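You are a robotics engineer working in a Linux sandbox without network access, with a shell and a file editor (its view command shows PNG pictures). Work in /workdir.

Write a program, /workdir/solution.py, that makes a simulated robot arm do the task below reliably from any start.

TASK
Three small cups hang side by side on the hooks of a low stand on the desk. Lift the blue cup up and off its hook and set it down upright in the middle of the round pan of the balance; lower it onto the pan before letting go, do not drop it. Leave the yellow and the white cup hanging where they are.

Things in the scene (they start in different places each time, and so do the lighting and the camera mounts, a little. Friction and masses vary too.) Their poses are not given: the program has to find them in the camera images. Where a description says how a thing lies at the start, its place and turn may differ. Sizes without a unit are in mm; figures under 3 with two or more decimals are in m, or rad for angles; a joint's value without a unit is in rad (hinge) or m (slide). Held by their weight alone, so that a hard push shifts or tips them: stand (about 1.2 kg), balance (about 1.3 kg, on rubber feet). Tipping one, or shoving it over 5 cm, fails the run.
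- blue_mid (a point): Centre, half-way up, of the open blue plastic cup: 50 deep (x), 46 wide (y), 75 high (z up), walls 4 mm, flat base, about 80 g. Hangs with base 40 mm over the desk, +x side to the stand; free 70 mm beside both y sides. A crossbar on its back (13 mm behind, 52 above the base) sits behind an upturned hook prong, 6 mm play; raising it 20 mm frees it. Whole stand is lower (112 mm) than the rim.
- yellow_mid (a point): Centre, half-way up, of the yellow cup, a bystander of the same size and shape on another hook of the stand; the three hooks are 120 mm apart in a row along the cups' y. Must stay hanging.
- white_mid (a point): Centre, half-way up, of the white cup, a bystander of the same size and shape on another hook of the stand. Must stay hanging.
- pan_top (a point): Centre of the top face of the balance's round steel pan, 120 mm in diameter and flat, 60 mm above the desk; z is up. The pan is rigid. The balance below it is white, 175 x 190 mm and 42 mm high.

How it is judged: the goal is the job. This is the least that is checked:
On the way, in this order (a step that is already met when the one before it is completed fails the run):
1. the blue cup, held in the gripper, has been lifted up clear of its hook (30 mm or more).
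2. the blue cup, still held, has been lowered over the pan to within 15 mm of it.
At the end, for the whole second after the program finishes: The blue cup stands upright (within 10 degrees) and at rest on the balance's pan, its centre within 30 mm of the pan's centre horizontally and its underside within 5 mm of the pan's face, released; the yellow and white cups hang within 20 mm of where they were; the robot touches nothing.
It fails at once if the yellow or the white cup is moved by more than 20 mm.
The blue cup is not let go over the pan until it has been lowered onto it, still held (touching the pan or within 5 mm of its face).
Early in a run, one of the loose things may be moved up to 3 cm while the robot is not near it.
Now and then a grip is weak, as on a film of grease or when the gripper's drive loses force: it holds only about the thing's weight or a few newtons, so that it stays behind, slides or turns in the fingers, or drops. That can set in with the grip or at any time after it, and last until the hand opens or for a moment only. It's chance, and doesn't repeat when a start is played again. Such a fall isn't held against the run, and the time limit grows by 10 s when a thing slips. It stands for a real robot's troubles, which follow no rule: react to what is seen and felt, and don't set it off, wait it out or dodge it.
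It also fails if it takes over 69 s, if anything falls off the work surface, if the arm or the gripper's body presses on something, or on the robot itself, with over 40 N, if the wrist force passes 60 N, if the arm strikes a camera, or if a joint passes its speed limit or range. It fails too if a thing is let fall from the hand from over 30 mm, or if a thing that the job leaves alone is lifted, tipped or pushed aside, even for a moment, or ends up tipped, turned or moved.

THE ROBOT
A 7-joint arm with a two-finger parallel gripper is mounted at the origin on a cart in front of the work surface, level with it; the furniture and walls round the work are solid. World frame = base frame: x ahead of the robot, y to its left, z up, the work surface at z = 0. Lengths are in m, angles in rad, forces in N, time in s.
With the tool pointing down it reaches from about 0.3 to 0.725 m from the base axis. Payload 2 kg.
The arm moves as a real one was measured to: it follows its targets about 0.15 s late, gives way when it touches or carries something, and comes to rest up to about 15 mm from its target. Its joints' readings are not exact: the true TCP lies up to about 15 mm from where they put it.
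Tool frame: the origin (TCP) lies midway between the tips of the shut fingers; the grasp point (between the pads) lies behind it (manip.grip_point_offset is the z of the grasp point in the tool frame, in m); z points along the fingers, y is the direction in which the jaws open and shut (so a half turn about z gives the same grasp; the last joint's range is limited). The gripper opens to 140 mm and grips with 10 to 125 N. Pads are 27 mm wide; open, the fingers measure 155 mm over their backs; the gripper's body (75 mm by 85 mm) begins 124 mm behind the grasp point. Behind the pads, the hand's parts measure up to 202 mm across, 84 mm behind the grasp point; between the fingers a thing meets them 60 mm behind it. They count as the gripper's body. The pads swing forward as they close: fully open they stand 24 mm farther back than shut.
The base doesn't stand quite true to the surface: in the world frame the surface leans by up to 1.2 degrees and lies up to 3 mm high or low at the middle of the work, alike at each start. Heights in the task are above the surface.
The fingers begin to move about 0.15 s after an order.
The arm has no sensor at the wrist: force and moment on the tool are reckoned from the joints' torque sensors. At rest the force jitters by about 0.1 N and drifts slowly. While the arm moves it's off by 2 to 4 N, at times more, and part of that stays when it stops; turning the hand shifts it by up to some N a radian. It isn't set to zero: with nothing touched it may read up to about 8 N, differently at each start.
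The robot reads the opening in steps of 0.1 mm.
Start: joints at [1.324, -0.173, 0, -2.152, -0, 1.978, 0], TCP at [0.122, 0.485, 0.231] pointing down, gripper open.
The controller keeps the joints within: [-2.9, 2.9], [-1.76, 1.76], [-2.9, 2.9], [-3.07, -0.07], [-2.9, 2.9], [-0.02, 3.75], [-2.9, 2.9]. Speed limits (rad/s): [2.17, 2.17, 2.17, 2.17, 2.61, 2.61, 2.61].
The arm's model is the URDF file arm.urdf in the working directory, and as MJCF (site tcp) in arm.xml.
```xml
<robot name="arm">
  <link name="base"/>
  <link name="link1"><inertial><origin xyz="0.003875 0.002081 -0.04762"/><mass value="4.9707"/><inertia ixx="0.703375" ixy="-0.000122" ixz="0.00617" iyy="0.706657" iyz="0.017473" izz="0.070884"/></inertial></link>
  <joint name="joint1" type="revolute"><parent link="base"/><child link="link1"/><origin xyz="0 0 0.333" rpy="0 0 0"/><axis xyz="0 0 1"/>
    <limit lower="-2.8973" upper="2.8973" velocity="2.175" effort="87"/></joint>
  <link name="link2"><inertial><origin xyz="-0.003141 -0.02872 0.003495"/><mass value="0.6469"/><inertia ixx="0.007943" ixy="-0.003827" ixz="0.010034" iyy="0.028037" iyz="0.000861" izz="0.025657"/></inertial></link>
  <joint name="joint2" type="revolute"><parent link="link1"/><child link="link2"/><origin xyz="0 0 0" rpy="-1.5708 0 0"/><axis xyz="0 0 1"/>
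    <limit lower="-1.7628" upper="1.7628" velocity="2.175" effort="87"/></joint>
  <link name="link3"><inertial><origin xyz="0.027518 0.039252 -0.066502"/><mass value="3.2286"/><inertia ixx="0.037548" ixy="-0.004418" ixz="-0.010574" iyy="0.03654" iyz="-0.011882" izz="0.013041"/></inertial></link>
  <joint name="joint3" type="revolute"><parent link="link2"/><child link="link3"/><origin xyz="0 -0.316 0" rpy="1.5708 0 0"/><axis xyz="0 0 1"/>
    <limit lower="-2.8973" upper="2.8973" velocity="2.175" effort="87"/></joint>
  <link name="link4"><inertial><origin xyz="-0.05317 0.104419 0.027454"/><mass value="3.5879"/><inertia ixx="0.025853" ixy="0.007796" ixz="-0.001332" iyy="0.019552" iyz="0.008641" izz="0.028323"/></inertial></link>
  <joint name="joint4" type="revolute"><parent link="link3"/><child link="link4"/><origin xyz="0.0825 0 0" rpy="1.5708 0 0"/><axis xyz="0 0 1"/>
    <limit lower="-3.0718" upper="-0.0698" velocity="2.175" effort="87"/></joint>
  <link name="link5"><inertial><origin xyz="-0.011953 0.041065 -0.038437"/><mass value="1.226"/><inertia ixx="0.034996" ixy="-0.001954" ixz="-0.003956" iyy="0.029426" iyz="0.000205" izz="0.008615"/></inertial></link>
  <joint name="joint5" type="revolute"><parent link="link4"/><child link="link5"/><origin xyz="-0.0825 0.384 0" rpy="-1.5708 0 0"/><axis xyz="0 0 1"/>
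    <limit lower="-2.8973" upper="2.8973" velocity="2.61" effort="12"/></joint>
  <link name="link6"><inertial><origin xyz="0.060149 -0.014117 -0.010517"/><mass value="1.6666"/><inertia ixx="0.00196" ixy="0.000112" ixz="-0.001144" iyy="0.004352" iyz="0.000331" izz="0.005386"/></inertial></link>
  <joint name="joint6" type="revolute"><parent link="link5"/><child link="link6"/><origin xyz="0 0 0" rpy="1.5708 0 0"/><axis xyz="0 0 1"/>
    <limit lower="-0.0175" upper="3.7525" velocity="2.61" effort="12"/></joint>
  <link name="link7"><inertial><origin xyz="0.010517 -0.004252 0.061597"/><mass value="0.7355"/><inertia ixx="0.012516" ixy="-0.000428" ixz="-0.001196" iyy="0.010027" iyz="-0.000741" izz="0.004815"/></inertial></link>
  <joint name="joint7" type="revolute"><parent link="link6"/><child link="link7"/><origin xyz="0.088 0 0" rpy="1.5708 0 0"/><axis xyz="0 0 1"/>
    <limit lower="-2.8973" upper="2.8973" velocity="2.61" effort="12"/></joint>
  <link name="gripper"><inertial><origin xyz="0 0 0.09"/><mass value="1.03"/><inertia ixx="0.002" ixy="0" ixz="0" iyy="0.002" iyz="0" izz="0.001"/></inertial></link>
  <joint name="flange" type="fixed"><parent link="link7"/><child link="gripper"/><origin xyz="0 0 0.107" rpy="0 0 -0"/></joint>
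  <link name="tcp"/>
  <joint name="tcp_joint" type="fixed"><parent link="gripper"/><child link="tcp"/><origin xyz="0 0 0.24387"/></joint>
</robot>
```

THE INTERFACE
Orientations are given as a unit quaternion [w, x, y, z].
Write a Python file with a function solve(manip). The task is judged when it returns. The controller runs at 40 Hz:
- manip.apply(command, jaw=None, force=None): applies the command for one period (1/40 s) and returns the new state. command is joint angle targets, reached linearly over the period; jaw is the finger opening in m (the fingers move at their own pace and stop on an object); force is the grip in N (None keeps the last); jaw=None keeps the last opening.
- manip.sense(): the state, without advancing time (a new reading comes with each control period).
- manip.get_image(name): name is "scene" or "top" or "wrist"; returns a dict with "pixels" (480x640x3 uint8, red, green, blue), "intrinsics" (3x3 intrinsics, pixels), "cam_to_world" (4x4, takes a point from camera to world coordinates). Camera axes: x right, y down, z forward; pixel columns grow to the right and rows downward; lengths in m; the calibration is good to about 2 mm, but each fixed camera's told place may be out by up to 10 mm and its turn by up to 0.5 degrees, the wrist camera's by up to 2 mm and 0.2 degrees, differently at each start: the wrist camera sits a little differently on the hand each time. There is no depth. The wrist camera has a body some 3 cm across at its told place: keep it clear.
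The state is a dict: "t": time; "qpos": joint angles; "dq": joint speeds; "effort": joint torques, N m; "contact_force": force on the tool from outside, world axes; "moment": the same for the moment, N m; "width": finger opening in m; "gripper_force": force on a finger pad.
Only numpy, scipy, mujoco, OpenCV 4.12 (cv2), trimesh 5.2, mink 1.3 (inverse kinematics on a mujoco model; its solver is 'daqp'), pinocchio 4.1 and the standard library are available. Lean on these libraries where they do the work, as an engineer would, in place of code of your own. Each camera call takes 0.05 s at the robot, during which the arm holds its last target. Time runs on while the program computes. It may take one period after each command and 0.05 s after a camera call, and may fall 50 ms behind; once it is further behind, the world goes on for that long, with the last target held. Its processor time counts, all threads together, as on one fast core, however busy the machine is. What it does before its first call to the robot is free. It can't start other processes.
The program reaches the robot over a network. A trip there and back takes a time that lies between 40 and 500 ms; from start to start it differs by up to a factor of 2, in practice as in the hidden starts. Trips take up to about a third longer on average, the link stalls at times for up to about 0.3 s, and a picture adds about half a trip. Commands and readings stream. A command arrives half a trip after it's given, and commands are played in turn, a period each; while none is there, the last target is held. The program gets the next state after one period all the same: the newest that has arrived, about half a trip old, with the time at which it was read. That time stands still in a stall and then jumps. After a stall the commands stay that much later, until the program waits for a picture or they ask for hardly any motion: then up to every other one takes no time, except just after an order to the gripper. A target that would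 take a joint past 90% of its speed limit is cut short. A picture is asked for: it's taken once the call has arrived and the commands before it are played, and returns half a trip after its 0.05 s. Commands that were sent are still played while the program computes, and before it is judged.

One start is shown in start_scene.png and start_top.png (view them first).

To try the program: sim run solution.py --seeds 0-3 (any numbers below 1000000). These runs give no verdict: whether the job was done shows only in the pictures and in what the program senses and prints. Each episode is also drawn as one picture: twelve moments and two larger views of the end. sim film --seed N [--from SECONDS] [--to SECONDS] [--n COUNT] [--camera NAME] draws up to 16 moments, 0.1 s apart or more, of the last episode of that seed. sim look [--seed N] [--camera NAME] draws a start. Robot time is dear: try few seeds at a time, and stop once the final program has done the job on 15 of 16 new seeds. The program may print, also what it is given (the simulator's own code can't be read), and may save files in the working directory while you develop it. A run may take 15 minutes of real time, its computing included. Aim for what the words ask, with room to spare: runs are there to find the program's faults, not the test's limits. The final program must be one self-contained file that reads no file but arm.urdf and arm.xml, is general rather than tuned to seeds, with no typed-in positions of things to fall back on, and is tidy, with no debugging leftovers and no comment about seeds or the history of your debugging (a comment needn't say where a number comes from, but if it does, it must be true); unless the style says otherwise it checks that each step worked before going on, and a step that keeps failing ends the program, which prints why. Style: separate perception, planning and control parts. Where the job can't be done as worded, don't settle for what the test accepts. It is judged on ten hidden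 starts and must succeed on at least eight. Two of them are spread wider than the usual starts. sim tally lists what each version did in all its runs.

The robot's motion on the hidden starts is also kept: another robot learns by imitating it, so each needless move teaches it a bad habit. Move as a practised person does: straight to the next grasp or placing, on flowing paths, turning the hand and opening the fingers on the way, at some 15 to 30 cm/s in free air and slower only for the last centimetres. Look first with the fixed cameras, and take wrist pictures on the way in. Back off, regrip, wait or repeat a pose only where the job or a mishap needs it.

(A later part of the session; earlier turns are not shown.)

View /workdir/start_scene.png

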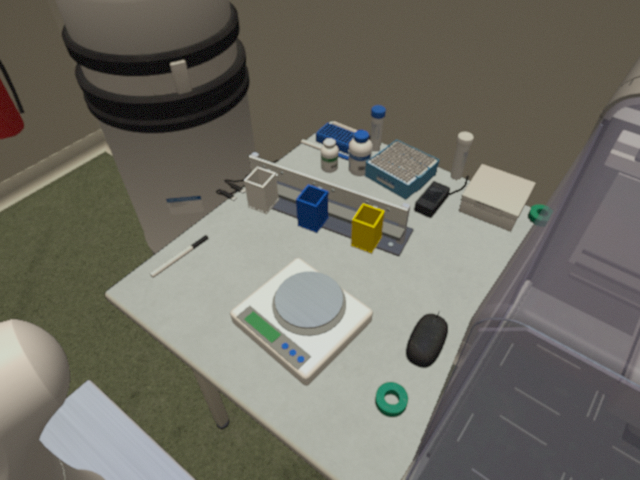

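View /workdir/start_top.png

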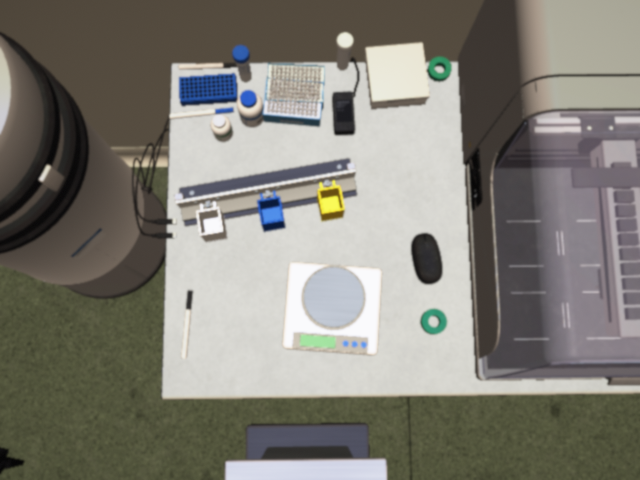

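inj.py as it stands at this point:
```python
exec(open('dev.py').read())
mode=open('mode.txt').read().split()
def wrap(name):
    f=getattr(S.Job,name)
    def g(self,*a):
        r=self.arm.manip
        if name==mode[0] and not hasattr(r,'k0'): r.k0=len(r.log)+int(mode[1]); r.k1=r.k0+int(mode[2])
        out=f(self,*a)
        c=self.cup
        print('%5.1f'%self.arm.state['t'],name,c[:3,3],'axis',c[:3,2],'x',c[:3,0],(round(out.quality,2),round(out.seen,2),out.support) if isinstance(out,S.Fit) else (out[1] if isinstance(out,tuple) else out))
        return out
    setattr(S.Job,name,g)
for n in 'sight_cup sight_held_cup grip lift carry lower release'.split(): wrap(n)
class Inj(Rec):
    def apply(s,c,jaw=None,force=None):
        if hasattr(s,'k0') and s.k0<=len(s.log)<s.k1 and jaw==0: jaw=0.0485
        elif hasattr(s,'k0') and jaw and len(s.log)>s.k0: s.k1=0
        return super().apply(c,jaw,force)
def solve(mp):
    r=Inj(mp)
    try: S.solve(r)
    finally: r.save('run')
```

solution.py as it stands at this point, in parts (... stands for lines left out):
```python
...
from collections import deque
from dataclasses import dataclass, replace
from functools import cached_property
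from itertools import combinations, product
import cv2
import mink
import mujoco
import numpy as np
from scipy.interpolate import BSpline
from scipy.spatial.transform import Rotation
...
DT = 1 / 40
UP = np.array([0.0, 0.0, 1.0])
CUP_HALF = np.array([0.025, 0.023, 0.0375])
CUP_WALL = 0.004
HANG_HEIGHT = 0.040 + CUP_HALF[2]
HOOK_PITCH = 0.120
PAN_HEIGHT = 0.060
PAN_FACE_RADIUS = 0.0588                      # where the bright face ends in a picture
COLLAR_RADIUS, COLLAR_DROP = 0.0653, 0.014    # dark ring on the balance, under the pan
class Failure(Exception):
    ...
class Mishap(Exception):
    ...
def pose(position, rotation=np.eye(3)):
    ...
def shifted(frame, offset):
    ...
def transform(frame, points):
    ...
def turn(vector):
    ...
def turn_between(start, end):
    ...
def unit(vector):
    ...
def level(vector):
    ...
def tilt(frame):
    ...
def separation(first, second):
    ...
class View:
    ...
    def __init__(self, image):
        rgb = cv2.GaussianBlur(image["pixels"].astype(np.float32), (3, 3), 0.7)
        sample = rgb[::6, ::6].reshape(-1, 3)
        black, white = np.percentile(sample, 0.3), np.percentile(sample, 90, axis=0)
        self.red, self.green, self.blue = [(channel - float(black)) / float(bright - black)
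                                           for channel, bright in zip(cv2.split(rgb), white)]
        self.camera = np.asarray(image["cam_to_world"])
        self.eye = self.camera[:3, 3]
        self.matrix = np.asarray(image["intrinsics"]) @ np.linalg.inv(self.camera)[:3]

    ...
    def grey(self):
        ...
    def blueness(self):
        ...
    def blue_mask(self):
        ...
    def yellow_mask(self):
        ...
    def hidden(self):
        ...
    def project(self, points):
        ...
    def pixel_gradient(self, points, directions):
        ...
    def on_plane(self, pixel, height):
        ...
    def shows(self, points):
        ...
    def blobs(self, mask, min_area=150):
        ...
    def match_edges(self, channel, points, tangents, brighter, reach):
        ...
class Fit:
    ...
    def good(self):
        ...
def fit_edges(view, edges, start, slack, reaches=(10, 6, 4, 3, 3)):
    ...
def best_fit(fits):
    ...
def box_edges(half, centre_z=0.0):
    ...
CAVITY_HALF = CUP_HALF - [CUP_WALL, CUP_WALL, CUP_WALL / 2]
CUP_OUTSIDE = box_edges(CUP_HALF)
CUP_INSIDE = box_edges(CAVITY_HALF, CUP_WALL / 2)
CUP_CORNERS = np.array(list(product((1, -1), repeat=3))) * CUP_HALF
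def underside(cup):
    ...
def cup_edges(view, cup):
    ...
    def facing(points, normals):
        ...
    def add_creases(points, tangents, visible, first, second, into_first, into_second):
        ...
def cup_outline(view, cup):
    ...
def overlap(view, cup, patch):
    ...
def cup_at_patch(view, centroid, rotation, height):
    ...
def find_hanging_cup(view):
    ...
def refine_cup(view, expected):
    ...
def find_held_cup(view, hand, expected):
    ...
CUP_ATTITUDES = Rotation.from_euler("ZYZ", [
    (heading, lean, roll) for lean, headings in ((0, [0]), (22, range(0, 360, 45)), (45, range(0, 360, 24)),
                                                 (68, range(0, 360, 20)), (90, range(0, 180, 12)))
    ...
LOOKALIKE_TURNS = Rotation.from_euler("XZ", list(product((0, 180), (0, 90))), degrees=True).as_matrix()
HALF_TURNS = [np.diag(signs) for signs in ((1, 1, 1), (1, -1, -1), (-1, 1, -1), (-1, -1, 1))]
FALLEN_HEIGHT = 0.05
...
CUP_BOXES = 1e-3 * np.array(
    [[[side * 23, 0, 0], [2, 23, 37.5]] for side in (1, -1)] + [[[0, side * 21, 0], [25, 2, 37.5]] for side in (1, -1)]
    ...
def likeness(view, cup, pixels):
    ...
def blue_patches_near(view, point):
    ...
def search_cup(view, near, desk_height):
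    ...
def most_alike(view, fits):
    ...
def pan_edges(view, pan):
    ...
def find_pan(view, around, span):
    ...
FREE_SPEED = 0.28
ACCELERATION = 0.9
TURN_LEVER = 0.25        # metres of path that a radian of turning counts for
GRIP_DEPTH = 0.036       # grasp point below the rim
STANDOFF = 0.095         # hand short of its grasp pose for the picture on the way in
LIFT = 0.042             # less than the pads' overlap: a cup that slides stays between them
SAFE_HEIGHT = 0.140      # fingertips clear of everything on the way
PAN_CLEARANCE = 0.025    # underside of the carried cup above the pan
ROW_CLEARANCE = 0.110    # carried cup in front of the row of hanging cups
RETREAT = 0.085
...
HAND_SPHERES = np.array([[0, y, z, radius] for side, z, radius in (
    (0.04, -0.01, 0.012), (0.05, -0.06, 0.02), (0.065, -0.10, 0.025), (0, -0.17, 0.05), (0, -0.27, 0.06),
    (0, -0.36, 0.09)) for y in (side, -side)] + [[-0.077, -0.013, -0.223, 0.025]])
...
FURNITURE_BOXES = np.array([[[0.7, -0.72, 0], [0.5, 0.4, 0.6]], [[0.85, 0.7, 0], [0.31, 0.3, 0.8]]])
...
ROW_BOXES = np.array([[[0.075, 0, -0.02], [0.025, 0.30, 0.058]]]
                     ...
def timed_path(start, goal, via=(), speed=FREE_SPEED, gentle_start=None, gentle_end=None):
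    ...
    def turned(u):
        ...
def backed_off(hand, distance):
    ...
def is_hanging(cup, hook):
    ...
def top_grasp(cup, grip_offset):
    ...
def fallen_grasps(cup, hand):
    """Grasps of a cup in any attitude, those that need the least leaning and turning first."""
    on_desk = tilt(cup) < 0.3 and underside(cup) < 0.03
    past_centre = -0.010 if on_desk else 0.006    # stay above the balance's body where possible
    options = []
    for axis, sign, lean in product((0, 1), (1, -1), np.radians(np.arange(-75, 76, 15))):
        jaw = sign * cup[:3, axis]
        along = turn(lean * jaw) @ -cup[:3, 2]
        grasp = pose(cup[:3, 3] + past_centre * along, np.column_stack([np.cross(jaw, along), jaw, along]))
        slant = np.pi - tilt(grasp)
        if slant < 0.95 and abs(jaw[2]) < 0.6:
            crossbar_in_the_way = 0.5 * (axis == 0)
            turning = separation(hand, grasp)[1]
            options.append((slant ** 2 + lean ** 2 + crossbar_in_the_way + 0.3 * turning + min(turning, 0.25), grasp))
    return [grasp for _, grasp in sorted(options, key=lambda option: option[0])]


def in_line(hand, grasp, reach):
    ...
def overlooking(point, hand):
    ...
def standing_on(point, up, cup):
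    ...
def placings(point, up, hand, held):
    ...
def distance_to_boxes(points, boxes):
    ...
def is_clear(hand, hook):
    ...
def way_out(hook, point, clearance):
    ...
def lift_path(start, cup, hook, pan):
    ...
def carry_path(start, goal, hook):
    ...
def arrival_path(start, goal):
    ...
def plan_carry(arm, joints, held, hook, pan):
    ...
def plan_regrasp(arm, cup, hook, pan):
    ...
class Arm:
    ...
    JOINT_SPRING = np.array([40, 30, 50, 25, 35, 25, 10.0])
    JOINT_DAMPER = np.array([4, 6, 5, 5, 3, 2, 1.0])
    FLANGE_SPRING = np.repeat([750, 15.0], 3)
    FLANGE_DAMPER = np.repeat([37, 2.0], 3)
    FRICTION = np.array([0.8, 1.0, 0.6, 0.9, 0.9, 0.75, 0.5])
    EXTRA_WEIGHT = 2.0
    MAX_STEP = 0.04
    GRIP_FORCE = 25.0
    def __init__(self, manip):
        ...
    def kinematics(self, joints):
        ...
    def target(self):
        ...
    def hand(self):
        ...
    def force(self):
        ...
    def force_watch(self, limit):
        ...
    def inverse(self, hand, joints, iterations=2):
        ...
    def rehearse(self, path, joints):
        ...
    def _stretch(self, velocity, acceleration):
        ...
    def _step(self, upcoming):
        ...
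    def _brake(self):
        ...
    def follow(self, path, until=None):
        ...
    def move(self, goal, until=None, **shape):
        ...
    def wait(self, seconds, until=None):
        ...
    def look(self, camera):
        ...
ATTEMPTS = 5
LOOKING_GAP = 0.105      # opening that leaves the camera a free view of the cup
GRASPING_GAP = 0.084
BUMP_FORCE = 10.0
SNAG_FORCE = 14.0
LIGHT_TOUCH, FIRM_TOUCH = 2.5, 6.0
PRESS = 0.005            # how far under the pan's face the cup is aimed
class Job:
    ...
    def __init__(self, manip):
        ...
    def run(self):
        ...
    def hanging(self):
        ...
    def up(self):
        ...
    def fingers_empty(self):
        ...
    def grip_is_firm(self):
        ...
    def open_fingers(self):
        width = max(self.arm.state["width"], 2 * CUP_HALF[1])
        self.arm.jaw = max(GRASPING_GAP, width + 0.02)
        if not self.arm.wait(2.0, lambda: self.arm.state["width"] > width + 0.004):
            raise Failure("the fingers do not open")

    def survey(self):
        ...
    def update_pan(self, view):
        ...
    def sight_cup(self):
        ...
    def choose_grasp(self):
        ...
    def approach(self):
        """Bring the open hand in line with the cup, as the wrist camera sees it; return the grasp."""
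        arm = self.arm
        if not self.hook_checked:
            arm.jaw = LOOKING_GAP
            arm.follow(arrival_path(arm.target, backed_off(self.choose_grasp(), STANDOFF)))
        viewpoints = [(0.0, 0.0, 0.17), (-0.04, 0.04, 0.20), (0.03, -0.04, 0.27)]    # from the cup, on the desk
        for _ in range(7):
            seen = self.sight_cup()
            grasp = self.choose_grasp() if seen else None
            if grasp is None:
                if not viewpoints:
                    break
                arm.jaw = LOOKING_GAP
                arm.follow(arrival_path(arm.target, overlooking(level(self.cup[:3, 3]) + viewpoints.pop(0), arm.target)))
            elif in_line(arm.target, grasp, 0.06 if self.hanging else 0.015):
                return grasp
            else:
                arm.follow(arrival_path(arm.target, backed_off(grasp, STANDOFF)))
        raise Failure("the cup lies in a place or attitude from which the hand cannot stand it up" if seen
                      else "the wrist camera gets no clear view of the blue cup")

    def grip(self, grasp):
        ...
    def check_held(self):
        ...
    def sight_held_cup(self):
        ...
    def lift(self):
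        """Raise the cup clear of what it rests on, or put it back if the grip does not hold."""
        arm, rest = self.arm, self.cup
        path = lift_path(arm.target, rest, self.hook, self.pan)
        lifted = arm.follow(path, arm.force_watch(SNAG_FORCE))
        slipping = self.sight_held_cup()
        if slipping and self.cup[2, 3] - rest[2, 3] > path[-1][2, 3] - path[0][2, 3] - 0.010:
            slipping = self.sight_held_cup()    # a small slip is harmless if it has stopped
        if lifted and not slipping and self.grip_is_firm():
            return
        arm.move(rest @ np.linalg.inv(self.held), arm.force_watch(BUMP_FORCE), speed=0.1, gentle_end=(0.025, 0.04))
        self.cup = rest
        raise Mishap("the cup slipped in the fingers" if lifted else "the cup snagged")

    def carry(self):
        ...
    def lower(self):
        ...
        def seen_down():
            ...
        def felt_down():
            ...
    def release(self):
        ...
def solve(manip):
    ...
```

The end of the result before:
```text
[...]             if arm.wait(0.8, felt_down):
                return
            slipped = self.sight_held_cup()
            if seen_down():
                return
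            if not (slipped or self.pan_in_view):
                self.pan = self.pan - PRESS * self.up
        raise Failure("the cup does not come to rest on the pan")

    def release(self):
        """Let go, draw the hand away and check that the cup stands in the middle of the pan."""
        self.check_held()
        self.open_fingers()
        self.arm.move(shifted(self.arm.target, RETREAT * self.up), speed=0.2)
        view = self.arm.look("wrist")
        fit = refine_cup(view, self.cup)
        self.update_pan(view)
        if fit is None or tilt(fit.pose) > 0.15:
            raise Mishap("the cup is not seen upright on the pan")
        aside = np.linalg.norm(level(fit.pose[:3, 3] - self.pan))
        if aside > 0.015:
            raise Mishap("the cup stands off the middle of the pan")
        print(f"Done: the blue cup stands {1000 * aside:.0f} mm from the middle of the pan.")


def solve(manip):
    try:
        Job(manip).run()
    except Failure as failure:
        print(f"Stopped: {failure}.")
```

```bash
cd /workdir; python - <<'E'
p='parts/1_perc.py'; s=open(p).read()
s=s.replace('''        self.camera = np.asarray(image["cam_to_world"])
        self.eye = self.camera[:3, 3]
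''','''        camera = np.asarray(image["cam_to_world"])
        self.eye = camera[:3, 3]
''').replace("inv(self.camera)","inv(camera)")
open(p,'w').write(s)
p='parts/2_plan.py'; s=open(p).read()
s=s.replace('''        grasp = pose(cup[:3, 3] + past_centre * along, np.column_stack([np.cross(jaw, along), jaw, along]))
''','''        over_crossbar = axis == 0
        tips = transform(cup, np.array([0.008 * over_crossbar, 0, 0])) + past_centre * along
        grasp = pose(tips, np.column_stack([np.cross(jaw, along), jaw, along]))
''').replace('''            crossbar_in_the_way = 0.5 * (axis == 0)
''','').replace("+ crossbar_in_the_way +","+ 0.5 * over_crossbar +")
open(p,'w').write(s)
p='parts/4_task.py'; s=open(p).read()
s=s.replace('''        width = max(self.arm.state["width"], 2 * CUP_HALF[1])
        self.arm.jaw = max(GRASPING_GAP, width + 0.02)
        if not self.arm.wait(2.0, lambda: self.arm.state["width"] > width + 0.004):
''','''        loose = np.clip(self.arm.state["width"] + 0.004, 2 * CUP_HALF[0], GRASPING_GAP - 0.004)
        self.arm.jaw = GRASPING_GAP
        if not self.arm.wait(2.0, lambda: self.arm.state["width"] > loose):
''')
s=s.replace('''        arm.move(rest @ np.linalg.inv(self.held), arm.force_watch(BUMP_FORCE), speed=0.1, gentle_end=(0.025, 0.04))
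''','''        if separation(self.cup, rest)[0] > 0.005:
            arm.move(rest @ np.linalg.inv(self.held), arm.force_watch(BUMP_FORCE), speed=0.1, gentle_end=(0.025, 0.04))
''')
s=s.replace('''                arm.follow(arrival_path(arm.target, overlooking(level(self.cup[:3, 3]) + viewpoints.pop(0), arm.target)))
''','''                viewpoint = level(self.cup[:3, 3]) + viewpoints.pop(0)
                arm.follow(arrival_path(arm.target, overlooking(viewpoint, arm.target)))
''').replace("# from the cup, on the desk","# from the desk under the cup")
open(p,'w').write(s)
E
cat parts/*.py > solution.py; awk 'length>120' solution.py; echo lift 3 6 > mode.txt; sim run inj.py --seeds 318,215; sed -n 340,680p solution.py
```

```text
seed 318: ran (12.58 s)
  peaks (forces smoothed over 0.04 s; joint_speed as a share of its limit): {'wrist_N': 5.48, 'joint_speed': 0.33}
  printed:
      3.6 sight_cup [0.5787 0.129  0.0837] axis [-0.0247  0.0185  0.9995] x [0.9953 0.0941 0.0229] True
      5.1 grip [0.5787 0.129  0.0837] axis [-0.0247  0.0185  0.9995] x [0.9953 0.0941 0.0229] None
      6.2 sight_held_cup [0.5779 0.1303 0.1184] axis [-0.0248  0.0194  0.9995] x [0.9948 0.0996 0.0227] True
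      6.5 sight_held_cup [0.5779 0.1303 0.1183] axis [-0.0244  0.0192  0.9995] x [0.9947 0.1001 0.0224] False
      6.5 lift [0.5779 0.1303 0.1183] axis [-0.0244  0.0192  0.9995] x [0.9947 0.1001 0.0224] None
      8.5 sight_held_cup [ 0.4416 -0.0575  0.1485] axis [-0.0189  0.0165  0.9997] x [0.9952 0.0969 0.0172] False
      8.5 carry [ 0.4416 -0.0575  0.1485] axis [-0.0189  0.0165  0.9997] x [0.9952 0.0969 0.0172] None
      9.7 lower [ 0.4416 -0.0575  0.1485] axis [-0.0189  0.0165  0.9997] x [0.9952 0.0969 0.0172] None
    Done: the blue cup stands 1 mm from the middle of the pan.
     11.2 release [ 0.4425 -0.0726  0.1022] axis [-0.0248  0.0164  0.9996] x [0.9949 0.0978 0.0231] None
    saved data/run_17992212265.pkl
seed 215: ran (12.11 s)
  peaks (forces smoothed over 0.04 s; joint_speed as a share of its limit): {'wrist_N': 7.84, 'joint_speed': 0.47}
  printed:
      3.7 sight_cup [0.6706 0.1566 0.0849] axis [-0.0252  0.0243  0.9994] x [ 0.9995 -0.016   0.0256] True
      5.2 grip [0.6706 0.1566 0.0849] axis [-0.0252  0.0243  0.9994] x [ 0.9995 -0.016   0.0256] None
      6.3 sight_held_cup [0.6698 0.1584 0.1244] axis [0.0192 0.0287 0.9994] x [ 0.9998 -0.0064 -0.019 ] False
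      6.3 lift [0.6698 0.1584 0.1244] axis [0.0192 0.0287 0.9994] x [ 0.9998 -0.0064 -0.019 ] None
      8.2 sight_held_cup [0.4457 0.0278 0.1249] axis [-0.0656  0.0228  0.9976] x [ 0.9977 -0.0134  0.0659] True
      8.2 carry [0.4457 0.0278 0.1249] axis [-0.0656  0.0228  0.9976] x [ 0.9977 -0.0134  0.0659] None
      9.3 lower [0.4457 0.0278 0.1249] axis [-0.0656  0.0228  0.9976] x [ 0.9977 -0.0134  0.0659] None
    Done: the blue cup stands 2 mm from the middle of the pan.
     10.8 release [0.4334 0.0183 0.1018] axis [-0.0249  0.0236  0.9994] x [ 0.9996 -0.0134  0.0253] None
    saved data/run_17992212243.pkl
seed 215 drawn, picture: /workdir/pics/film_20_215.png
seed 318 drawn, picture: /workdir/pics/film_20_318.png
2 run
CUP_BOXES = 1e-3 * np.array(
    [[[side * 23, 0, 0], [2, 23, 37.5]] for side in (1, -1)] + [[[0, side * 21, 0], [25, 2, 37.5]] for side in (1, -1)]
    + [[[0, 0, -35.5], [25, 23, 2]]] + [[[33, side * 13, 14.5], [8, 2, 5]] for side in (1, -1)]
    + [[[38, 0, 14.5], [3, 11, 3]]])


def likeness(view, cup, pixels):
    """Correlation of the picture's blueness at some pixels with the cup's, lit from above."""
    rays = np.column_stack([pixels, np.ones(len(pixels))]) @ np.linalg.inv(view.matrix[:, :3]).T @ cup[:3, :3]
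    centres = CUP_BOXES[:, None, 0] - transform(np.linalg.inv(cup), view.eye)
    middle, extent = centres / rays, CUP_BOXES[:, None, 1] / np.abs(rays)
    entries, exits = middle - extent, (middle + extent).min(axis=2)
    depth = np.where(entries.max(axis=2) < exits, entries.max(axis=2), np.inf)
    index, box = np.arange(len(rays)), depth.argmin(axis=0)
    axis = entries[box, index].argmax(axis=1)
    upward = -np.sign(rays[index, axis]) * cup[2, axis]
    blue = np.isfinite(depth[box, index]) & (box < len(CUP_BOXES) - 1)
    if not blue.any():
        return 0.0
    return np.corrcoef(blue * (0.4 + 0.6 * upward.clip(0)), view.blueness[pixels[:, 1], pixels[:, 0]])[0, 1]


def blue_patches_near(view, point):
    """(place, centroid, mask) of the cup-sized blue patches within 25 cm of a point, nearest first."""
    patches = [(view.on_plane(centroid, FALLEN_HEIGHT), centroid, patch)
               for centroid, patch in view.blobs(view.blue_mask, 600)]
    distances = [np.linalg.norm(level(place - point)) for place, _, _ in patches]
    return [patches[i] for i in np.argsort(distances) if distances[i] < 0.25]


def search_cup(view, near, desk_height):
    """Find a cup in any attitude near a point: match silhouettes first, then fit the edges."""
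    starts = []
    for _, centroid, patch in blue_patches_near(view, near)[:3]:
        hull = cv2.convexHull(cv2.findNonZero(patch.astype(np.uint8))).astype(np.float32)
        area = cv2.contourArea(hull)
        for rotation in CUP_ATTITUDES:
            outline = cup_outline(view, cup_at_patch(view, centroid, rotation, FALLEN_HEIGHT))
            distance = (view.eye[2] - FALLEN_HEIGHT) * np.sqrt(cv2.contourArea(outline) / area)
            lowest = desk_height + np.abs(rotation[2]) @ CUP_HALF
            cup = cup_at_patch(view, centroid, rotation, np.clip(view.eye[2] - distance, lowest, lowest + PAN_HEIGHT))
            outline = cup_outline(view, cup)
            common = cv2.intersectConvexConvex(outline, hull)[0]
            starts.append((common / (area + cv2.contourArea(outline) - common), cup))
    starts.sort(key=lambda start: -start[0])
    cups, fits = [cup for _, cup in starts[:12]], []
    for _ in range(3):
        fits += [fit_edges(view, cup_edges, cup @ pose(0, lookalike), np.repeat([0.02, 0.3], 3), (10, 8, 6, 4, 3, 3))
                 for cup in cups for lookalike in LOOKALIKE_TURNS]
        fits = [fit for fit in fits if -0.012 < underside(fit.pose) - desk_height < PAN_HEIGHT + 0.015]
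        cups = [fit.pose for fit in sorted(fits, key=lambda fit: -fit.support)[:3]]
    leaders = sorted((fit for fit in fits if fit.good), key=lambda fit: -fit.support)
    return most_alike(view, leaders[:16]) if leaders else None


def most_alike(view, fits):
    """Edges hardly tell the cup's ends and sides apart: choose by shading and crossbar."""
    u, v, width, height = cv2.boundingRect(np.vstack([cup_outline(view, fit.pose) for fit in fits]))
    area = np.zeros_like(view.hidden)
    area[max(v - 16, 0):v + height + 16:3, max(u - 16, 0):u + width + 16:3] = 1
    pixels = np.argwhere(area > view.hidden)[:, ::-1]
    options = [replace(fit, pose=fit.pose @ pose(0, half_turn)) for fit in fits for half_turn in HALF_TURNS]
    # Resting on its brackets the cup has its rim raised, which settles a tie.
    return max(options, key=lambda fit: likeness(view, fit.pose, pixels) + 0.01 * np.clip(3 * fit.pose[2, 2], -1, 1))


def pan_edges(view, pan):
    """The rim of the pan against its dark collar, and the collar against the white body."""
    angles = np.linspace(0, 2 * np.pi, 72, endpoint=False)
    outward = np.column_stack([np.cos(angles), np.sin(angles), 0 * angles])
    tangents, centre = np.cross(UP, outward), pan[:3, 3]
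    rim = centre + PAN_FACE_RADIUS * outward
    collar = centre - COLLAR_DROP * UP + COLLAR_RADIUS * outward
    behind_rim = rim + (rim - view.eye) * COLLAR_DROP / (view.eye[2] - centre[2])
    band = COLLAR_RADIUS - np.linalg.norm(level(behind_rim - centre), axis=1)
    wide = np.linalg.norm(view.project(collar) - view.project(rim), axis=1) > 4
    keep = band > 0.001
    return [(view.grey, rim[keep & wide], tangents[keep & wide], -outward[keep & wide]),
            (view.grey, collar[keep], tangents[keep], outward[keep])]


def find_pan(view, around, span):
    """Centre of the pan's face, within span of a point at about its height, or None."""
    if unit(view.eye - around)[2] < 0.5:
        return None    # too flat a view to measure it
    cell = 0.002
    ring = round(COLLAR_RADIUS / cell) + 3
    half = round(span / cell) + ring
    plane = np.array([[cell, 0, around[0] - half * cell], [0, cell, around[1] - half * cell],
                      [0, 0, around[2] - COLLAR_DROP], [0, 0, 1]])
    flat = cv2.warpPerspective(view.grey, view.matrix @ plane, (2 * half + 1,) * 2,
                               flags=cv2.INTER_LINEAR | cv2.WARP_INVERSE_MAP)
    slopes = [cv2.Sobel(flat, cv2.CV_32F, *order) for order in ((1, 0), (0, 1))]
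    strength = cv2.magnitude(*slopes) + 0.15
    x, y = np.meshgrid(*[np.arange(-ring, ring + 1, dtype=np.float32)] * 2)
    band = np.exp(-(np.hypot(x, y) - COLLAR_RADIUS / cell) ** 2 / 2)
    votes = sum(cv2.matchTemplate(slope / strength, band * axis, cv2.TM_CCORR)
                for slope, axis in zip(slopes, (x, y)))
    column, row = cv2.minMaxLoc(votes)[3]
    start = pose((plane @ [column + ring, row + ring, 1])[:3] + COLLAR_DROP * UP)
    fit = fit_edges(view, pan_edges, start, np.array([0.01, 0.01, 0.04, 1e-3, 1e-3, 1e-3]), (5, 4, 3, 3))
    return fit.pose[:3, 3] if fit.good else None


# ------------------------------------------------------------------ planning

FREE_SPEED = 0.28
ACCELERATION = 0.9
TURN_LEVER = 0.25        # metres of path that a radian of turning counts for
GRIP_DEPTH = 0.036       # grasp point below the rim
STANDOFF = 0.095         # hand short of its grasp pose for the picture on the way in
LIFT = 0.042             # less than the pads' overlap: a cup that slides stays between them
SAFE_HEIGHT = 0.140      # fingertips clear of everything on the way
PAN_CLEARANCE = 0.025    # underside of the carried cup above the pan
ROW_CLEARANCE = 0.110    # carried cup in front of the row of hanging cups
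RETREAT = 0.085

# Spheres round the hand and wrist: centre in the tool frame, radius.
HAND_SPHERES = np.array([[0, y, z, radius] for side, z, radius in (
    (0.04, -0.01, 0.012), (0.05, -0.06, 0.02), (0.065, -0.10, 0.025), (0, -0.17, 0.05), (0, -0.27, 0.06),
    (0, -0.36, 0.09)) for y in (side, -side)] + [[-0.077, -0.013, -0.223, 0.025]])
# Keep-out boxes (centre, half size) for the fixed furniture right and left of the desk.
FURNITURE_BOXES = np.array([[[0.7, -0.72, 0], [0.5, 0.4, 0.6]], [[0.85, 0.7, 0], [0.31, 0.3, 0.8]]])
# Boxes round the stand and every place where a neighbour may hang, in the frame of the
# blue cup on its hook.
ROW_BOXES = np.array([[[0.075, 0, -0.02], [0.025, 0.30, 0.058]]]
                     + [[[0, hook * HOOK_PITCH, 0], CUP_HALF] for hook in (-2, -1, 1, 2)])


def timed_path(start, goal, via=(), speed=FREE_SPEED, gentle_start=None, gentle_end=None):
    """Hand poses, one a period, along a spline with the via points as its control points.

    gentle_start and gentle_end are (length, speed) of a slow first or last stretch.
    """
    points = np.array([start[:3, 3], *via, goal[:3, 3]])
    degree = min(3, len(points) - 1)
    knots = np.r_[[0] * degree, np.linspace(0, 1, len(points) - degree + 1), [1] * degree]
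    spline = BSpline(knots, points, degree)
    rotation = turn_between(start, goal)

    def turned(u):
        u = np.minimum(u / 0.8, 1)
        return np.outer(u * u * (3 - 2 * u), rotation)

    grid = np.linspace(0, 1, 200)
    moves = np.diff(np.hstack([spline(grid), TURN_LEVER * turned(grid)]), axis=0)
    steps = np.linalg.norm(moves, axis=1) + 1e-9
    travelled = np.r_[0, np.cumsum(steps)]
    curvature = np.linalg.norm(np.diff(moves / steps[:, None], axis=0), axis=1) / steps[1:]
    limit = np.r_[0, np.minimum(speed, np.sqrt(ACCELERATION / (curvature + 1e-9))), 0]
    for distance, gentle in ((travelled, gentle_start), (travelled[-1] - travelled, gentle_end)):
        if gentle:
            limit = np.minimum(limit, np.sqrt(gentle[1] ** 2 + ACCELERATION * np.maximum(distance - gentle[0], 0)))
    limit = np.sqrt(np.min(limit ** 2 + 2 * ACCELERATION * np.abs(travelled[:, None] - travelled), axis=1))
    times = np.r_[0, np.cumsum(2 * steps / (limit[1:] + limit[:-1]))]
    window = np.hanning(11)[1:-1]
    ticks = np.arange(1 - len(window), times[-1] / DT + len(window)) * DT
    progress = np.convolve(np.interp(ticks, times, travelled), window / window.sum(), "valid")
    u = np.interp(progress, travelled, grid)
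    return [pose(position, rotation @ start[:3, :3]) for position, rotation in zip(spline(u), turn(turned(u)))]


def backed_off(hand, distance):
    return shifted(hand, -distance * hand[:3, 2])


def is_hanging(cup, hook):
    return separation(cup, hook)[0] < 0.012


def top_grasp(cup, grip_offset):
    """Hand pose that takes an upright cup by its y sides, the camera on the robot's side."""
    sign = 1 if cup[:3, 0] @ level(cup[:3, 3]) > 0 else -1
    tips = transform(cup, (CUP_HALF[2] - GRIP_DEPTH + grip_offset) * UP)
    return pose(tips, cup[:3, :3] * [sign, -sign, -1])


def fallen_grasps(cup, hand):
    """Grasps of a cup in any attitude, those that need the least leaning and turning first."""
    on_desk = tilt(cup) < 0.3 and underside(cup) < 0.03
    past_centre = -0.010 if on_desk else 0.006    # stay above the balance's body where possible
    options = []
    for axis, sign, lean in product((0, 1), (1, -1), np.radians(np.arange(-75, 76, 15))):
        jaw = sign * cup[:3, axis]
        along = turn(lean * jaw) @ -cup[:3, 2]
        over_crossbar = axis == 0
        tips = transform(cup, np.array([0.008 * over_crossbar, 0, 0])) + past_centre * along
        grasp = pose(tips, np.column_stack([np.cross(jaw, along), jaw, along]))
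        slant = np.pi - tilt(grasp)
        if slant < 0.95 and abs(jaw[2]) < 0.6:
            turning = separation(hand, grasp)[1]
            options.append((slant ** 2 + lean ** 2 + 0.5 * over_crossbar + 0.3 * turning + min(turning, 0.25), grasp))
    return [grasp for _, grasp in sorted(options, key=lambda option: option[0])]


def in_line(hand, grasp, reach):
    """Whether the hand can go straight in; from the standoff it may still be reach to one side."""
    *across, along = transform(np.linalg.inv(grasp), hand[:3, 3])
    allowed = reach if along < -0.75 * STANDOFF else 0.010
    return along > -1.4 * STANDOFF and np.hypot(*across) < allowed and separation(hand, grasp)[1] < 0.25


def overlooking(point, hand):
    """The hand at a point, turned to point straight down."""
    return pose(point, Rotation.align_vectors([-UP], [hand[:3, 2]])[0].as_matrix() @ hand[:3, :3])


def standing_on(point, up, cup):
    """The cup set upright on a point with the least turning."""
    upright = Rotation.align_vectors([up], [cup[:3, 2]])[0].as_matrix() @ cup[:3, :3]
    return pose(point + CUP_HALF[2] * up, upright)


def placings(point, up, hand, held):
    """Hand poses that stand the held cup on a point, those with the least turning first."""
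    cup = standing_on(point, up, hand @ held)
    return [cup @ pose(0, turn(angle * UP)) @ np.linalg.inv(held)
            for angle in np.radians(sorted(range(-180, 180, 20), key=abs))]


def distance_to_boxes(points, boxes):
    outside = np.abs(points[:, None] - boxes[:, 0]) - boxes[:, 1]
    return np.linalg.norm(np.maximum(outside, 0), axis=2).min(axis=1)


def is_clear(hand, hook):
    """Whether hand and wrist keep off the desk, the stand, its cups, the furniture and the arm's column."""
    centres, radii = transform(hand, HAND_SPHERES[:, :3]), HAND_SPHERES[:, 3]
    to_row = distance_to_boxes(transform(np.linalg.inv(hook), centres), ROW_BOXES)
    to_column = np.linalg.norm(level(centres), axis=1) - 0.14
    to_desk = centres[:, 2] - np.where(HAND_SPHERES[:, 2] < -0.15, 0.05, -0.01)    # fingers may go right down
    room = np.minimum.reduce([to_row, distance_to_boxes(centres, FURNITURE_BOXES), to_column, to_desk])
    return bool(np.all(room > radii + 0.003))


def way_out(hook, point, clearance):
    """The shift that brings a point that far in front of the row of hooks."""
    back = unit(level(hook[:3, 0]))
    return -max((point - hook[:3, 3]) @ back + clearance, 0) * back


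def lift_path(start, cup, hook, pan):
    """Straight up off the hook; from elsewhere out from under the stand and up to carrying height."""
    if is_hanging(cup, hook):
        shift, via = LIFT * hook[:3, 2], []
    else:
        shift = (pan[2] + PAN_CLEARANCE + 0.005 - underside(cup)) * UP + way_out(hook, cup[:3, 3], 0.05)
        via = [start[:3, 3] + 0.015 * UP, start[:3, 3] + level(shift) + 0.03 * UP]
    return timed_path(start, shifted(start, shift), via, speed=0.15, gentle_start=(0.010, 0.07))


def carry_path(start, goal, hook):
    """Out in front of the hanging cups, and up if need be, before going sideways."""
    clear = start[:3, 3] + way_out(hook, start[:3, 3], ROW_CLEARANCE)
    clear[2] = max(clear[2], goal[2, 3])
    return timed_path(start, goal, [clear, clear + (goal[:3, 3] - clear) / 3], speed=0.22)


def arrival_path(start, goal):
    """Over the things on the desk, arriving from above; a hand that is low draws back first."""
    via = [backed_off(start, 0.06)[:3, 3]] * 2 if start[2, 3] < SAFE_HEIGHT else []
    height = max(point[2] for point in [start[:3, 3], goal[:3, 3], SAFE_HEIGHT * UP, *via])
    return timed_path(start, goal, via + [level(goal[:3, 3]) + height * UP])


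def plan_carry(arm, joints, held, hook, pan):
    """A path from those joint angles that brings the cup upright over the pan, or None."""
    start, up = arm.kinematics(joints), hook[:3, 2]
    for goal in placings(pan + PAN_CLEARANCE * up, up, start, held):
        slanted = min(tilt(start), tilt(goal)) < np.pi - 0.2
        lowered = shifted(goal, -PAN_CLEARANCE * up)
        if slanted and not is_clear(lowered, hook):
            continue
        path = carry_path(start, goal, hook)
        if slanted and not all(is_clear(hand, hook) for hand in path[:len(path) // 4:-4]):
            continue
        if arm.rehearse(path + timed_path(goal, shifted(lowered, RETREAT * up), [lowered[:3, 3]]), joints) is not None:
            return path
    return None


def plan_regrasp(arm, cup, hook, pan):
    """The best grasp of a fallen cup from which it can be stood on the pan, or None."""
    for grasp in fallen_grasps(cup, arm.target):
        standoff = backed_off(grasp, STANDOFF)
        if not (is_clear(grasp, hook) and is_clear(standoff, hook)):
            continue
        path = arrival_path(arm.target, standoff) + timed_path(standoff, grasp) + lift_path(grasp, cup, hook, pan)
        joints = arm.rehearse(path, arm.joints)
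        if joints is not None and plan_carry(arm, joints, np.linalg.inv(grasp) @ cup, hook, pan):
            return grasp
    return None


# ------------------------------------------------------------------- control

class Arm:
    """Streams hand poses to the arm.

    The arm acts like joint springs plus a spring at the flange, with dry friction in
    its joints. Each target is led by the stretch those springs need to make the move.
    """

    JOINT_SPRING = np.array([40, 30, 50, 25, 35, 25, 10.0])
    JOINT_DAMPER = np.array([4, 6, 5, 5, 3, 2, 1.0])
    FLANGE_SPRING = np.repeat([750, 15.0], 3)
    FLANGE_DAMPER = np.repeat([37, 2.0], 3)
    FRICTION = np.array([0.8, 1.0, 0.6, 0.9, 0.9, 0.75, 0.5])
    EXTRA_WEIGHT = 2.0
    MAX_STEP = 0.04
    GRIP_FORCE = 25.0

    def __init__(self, manip):
        self.manip = manip
        self.model = mujoco.MjModel.from_xml_path("arm.xml")
        self.data = mujoco.MjData(self.model)
        self.flange = self.model.body("gripper").id
        self.config = mink.Configuration(self.model)
        self.reach_task = mink.FrameTask("tcp", "site", 1.0, 1.0, lm_damping=1e-4)
        self.posture_task = mink.PostureTask(self.model, 1e-2)
        self.limits = [mink.ConfigurationLimit(self.model, min_distance_from_limits=0.1)]
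        self.state = manip.sense()
        self.command = self.previous = self.joints = np.array(self.state["qpos"])
        self.lead = np.zeros(7)
        self.forces = deque([np.array(self.state["contact_force"])], maxlen=4)
        self.jaw = None

    def kinematics(self, joints):
        self.data.qpos[:] = joints
        mujoco.mj_kinematics(self.model, self.data)
        site = self.data.site("tcp")
        return pose(site.xpos, site.xmat.reshape(3, 3))

    @property
    def target(self):
        return self.kinematics(self.joints)

    @property
    def hand(self):
        return self.kinematics(self.state["qpos"])
```

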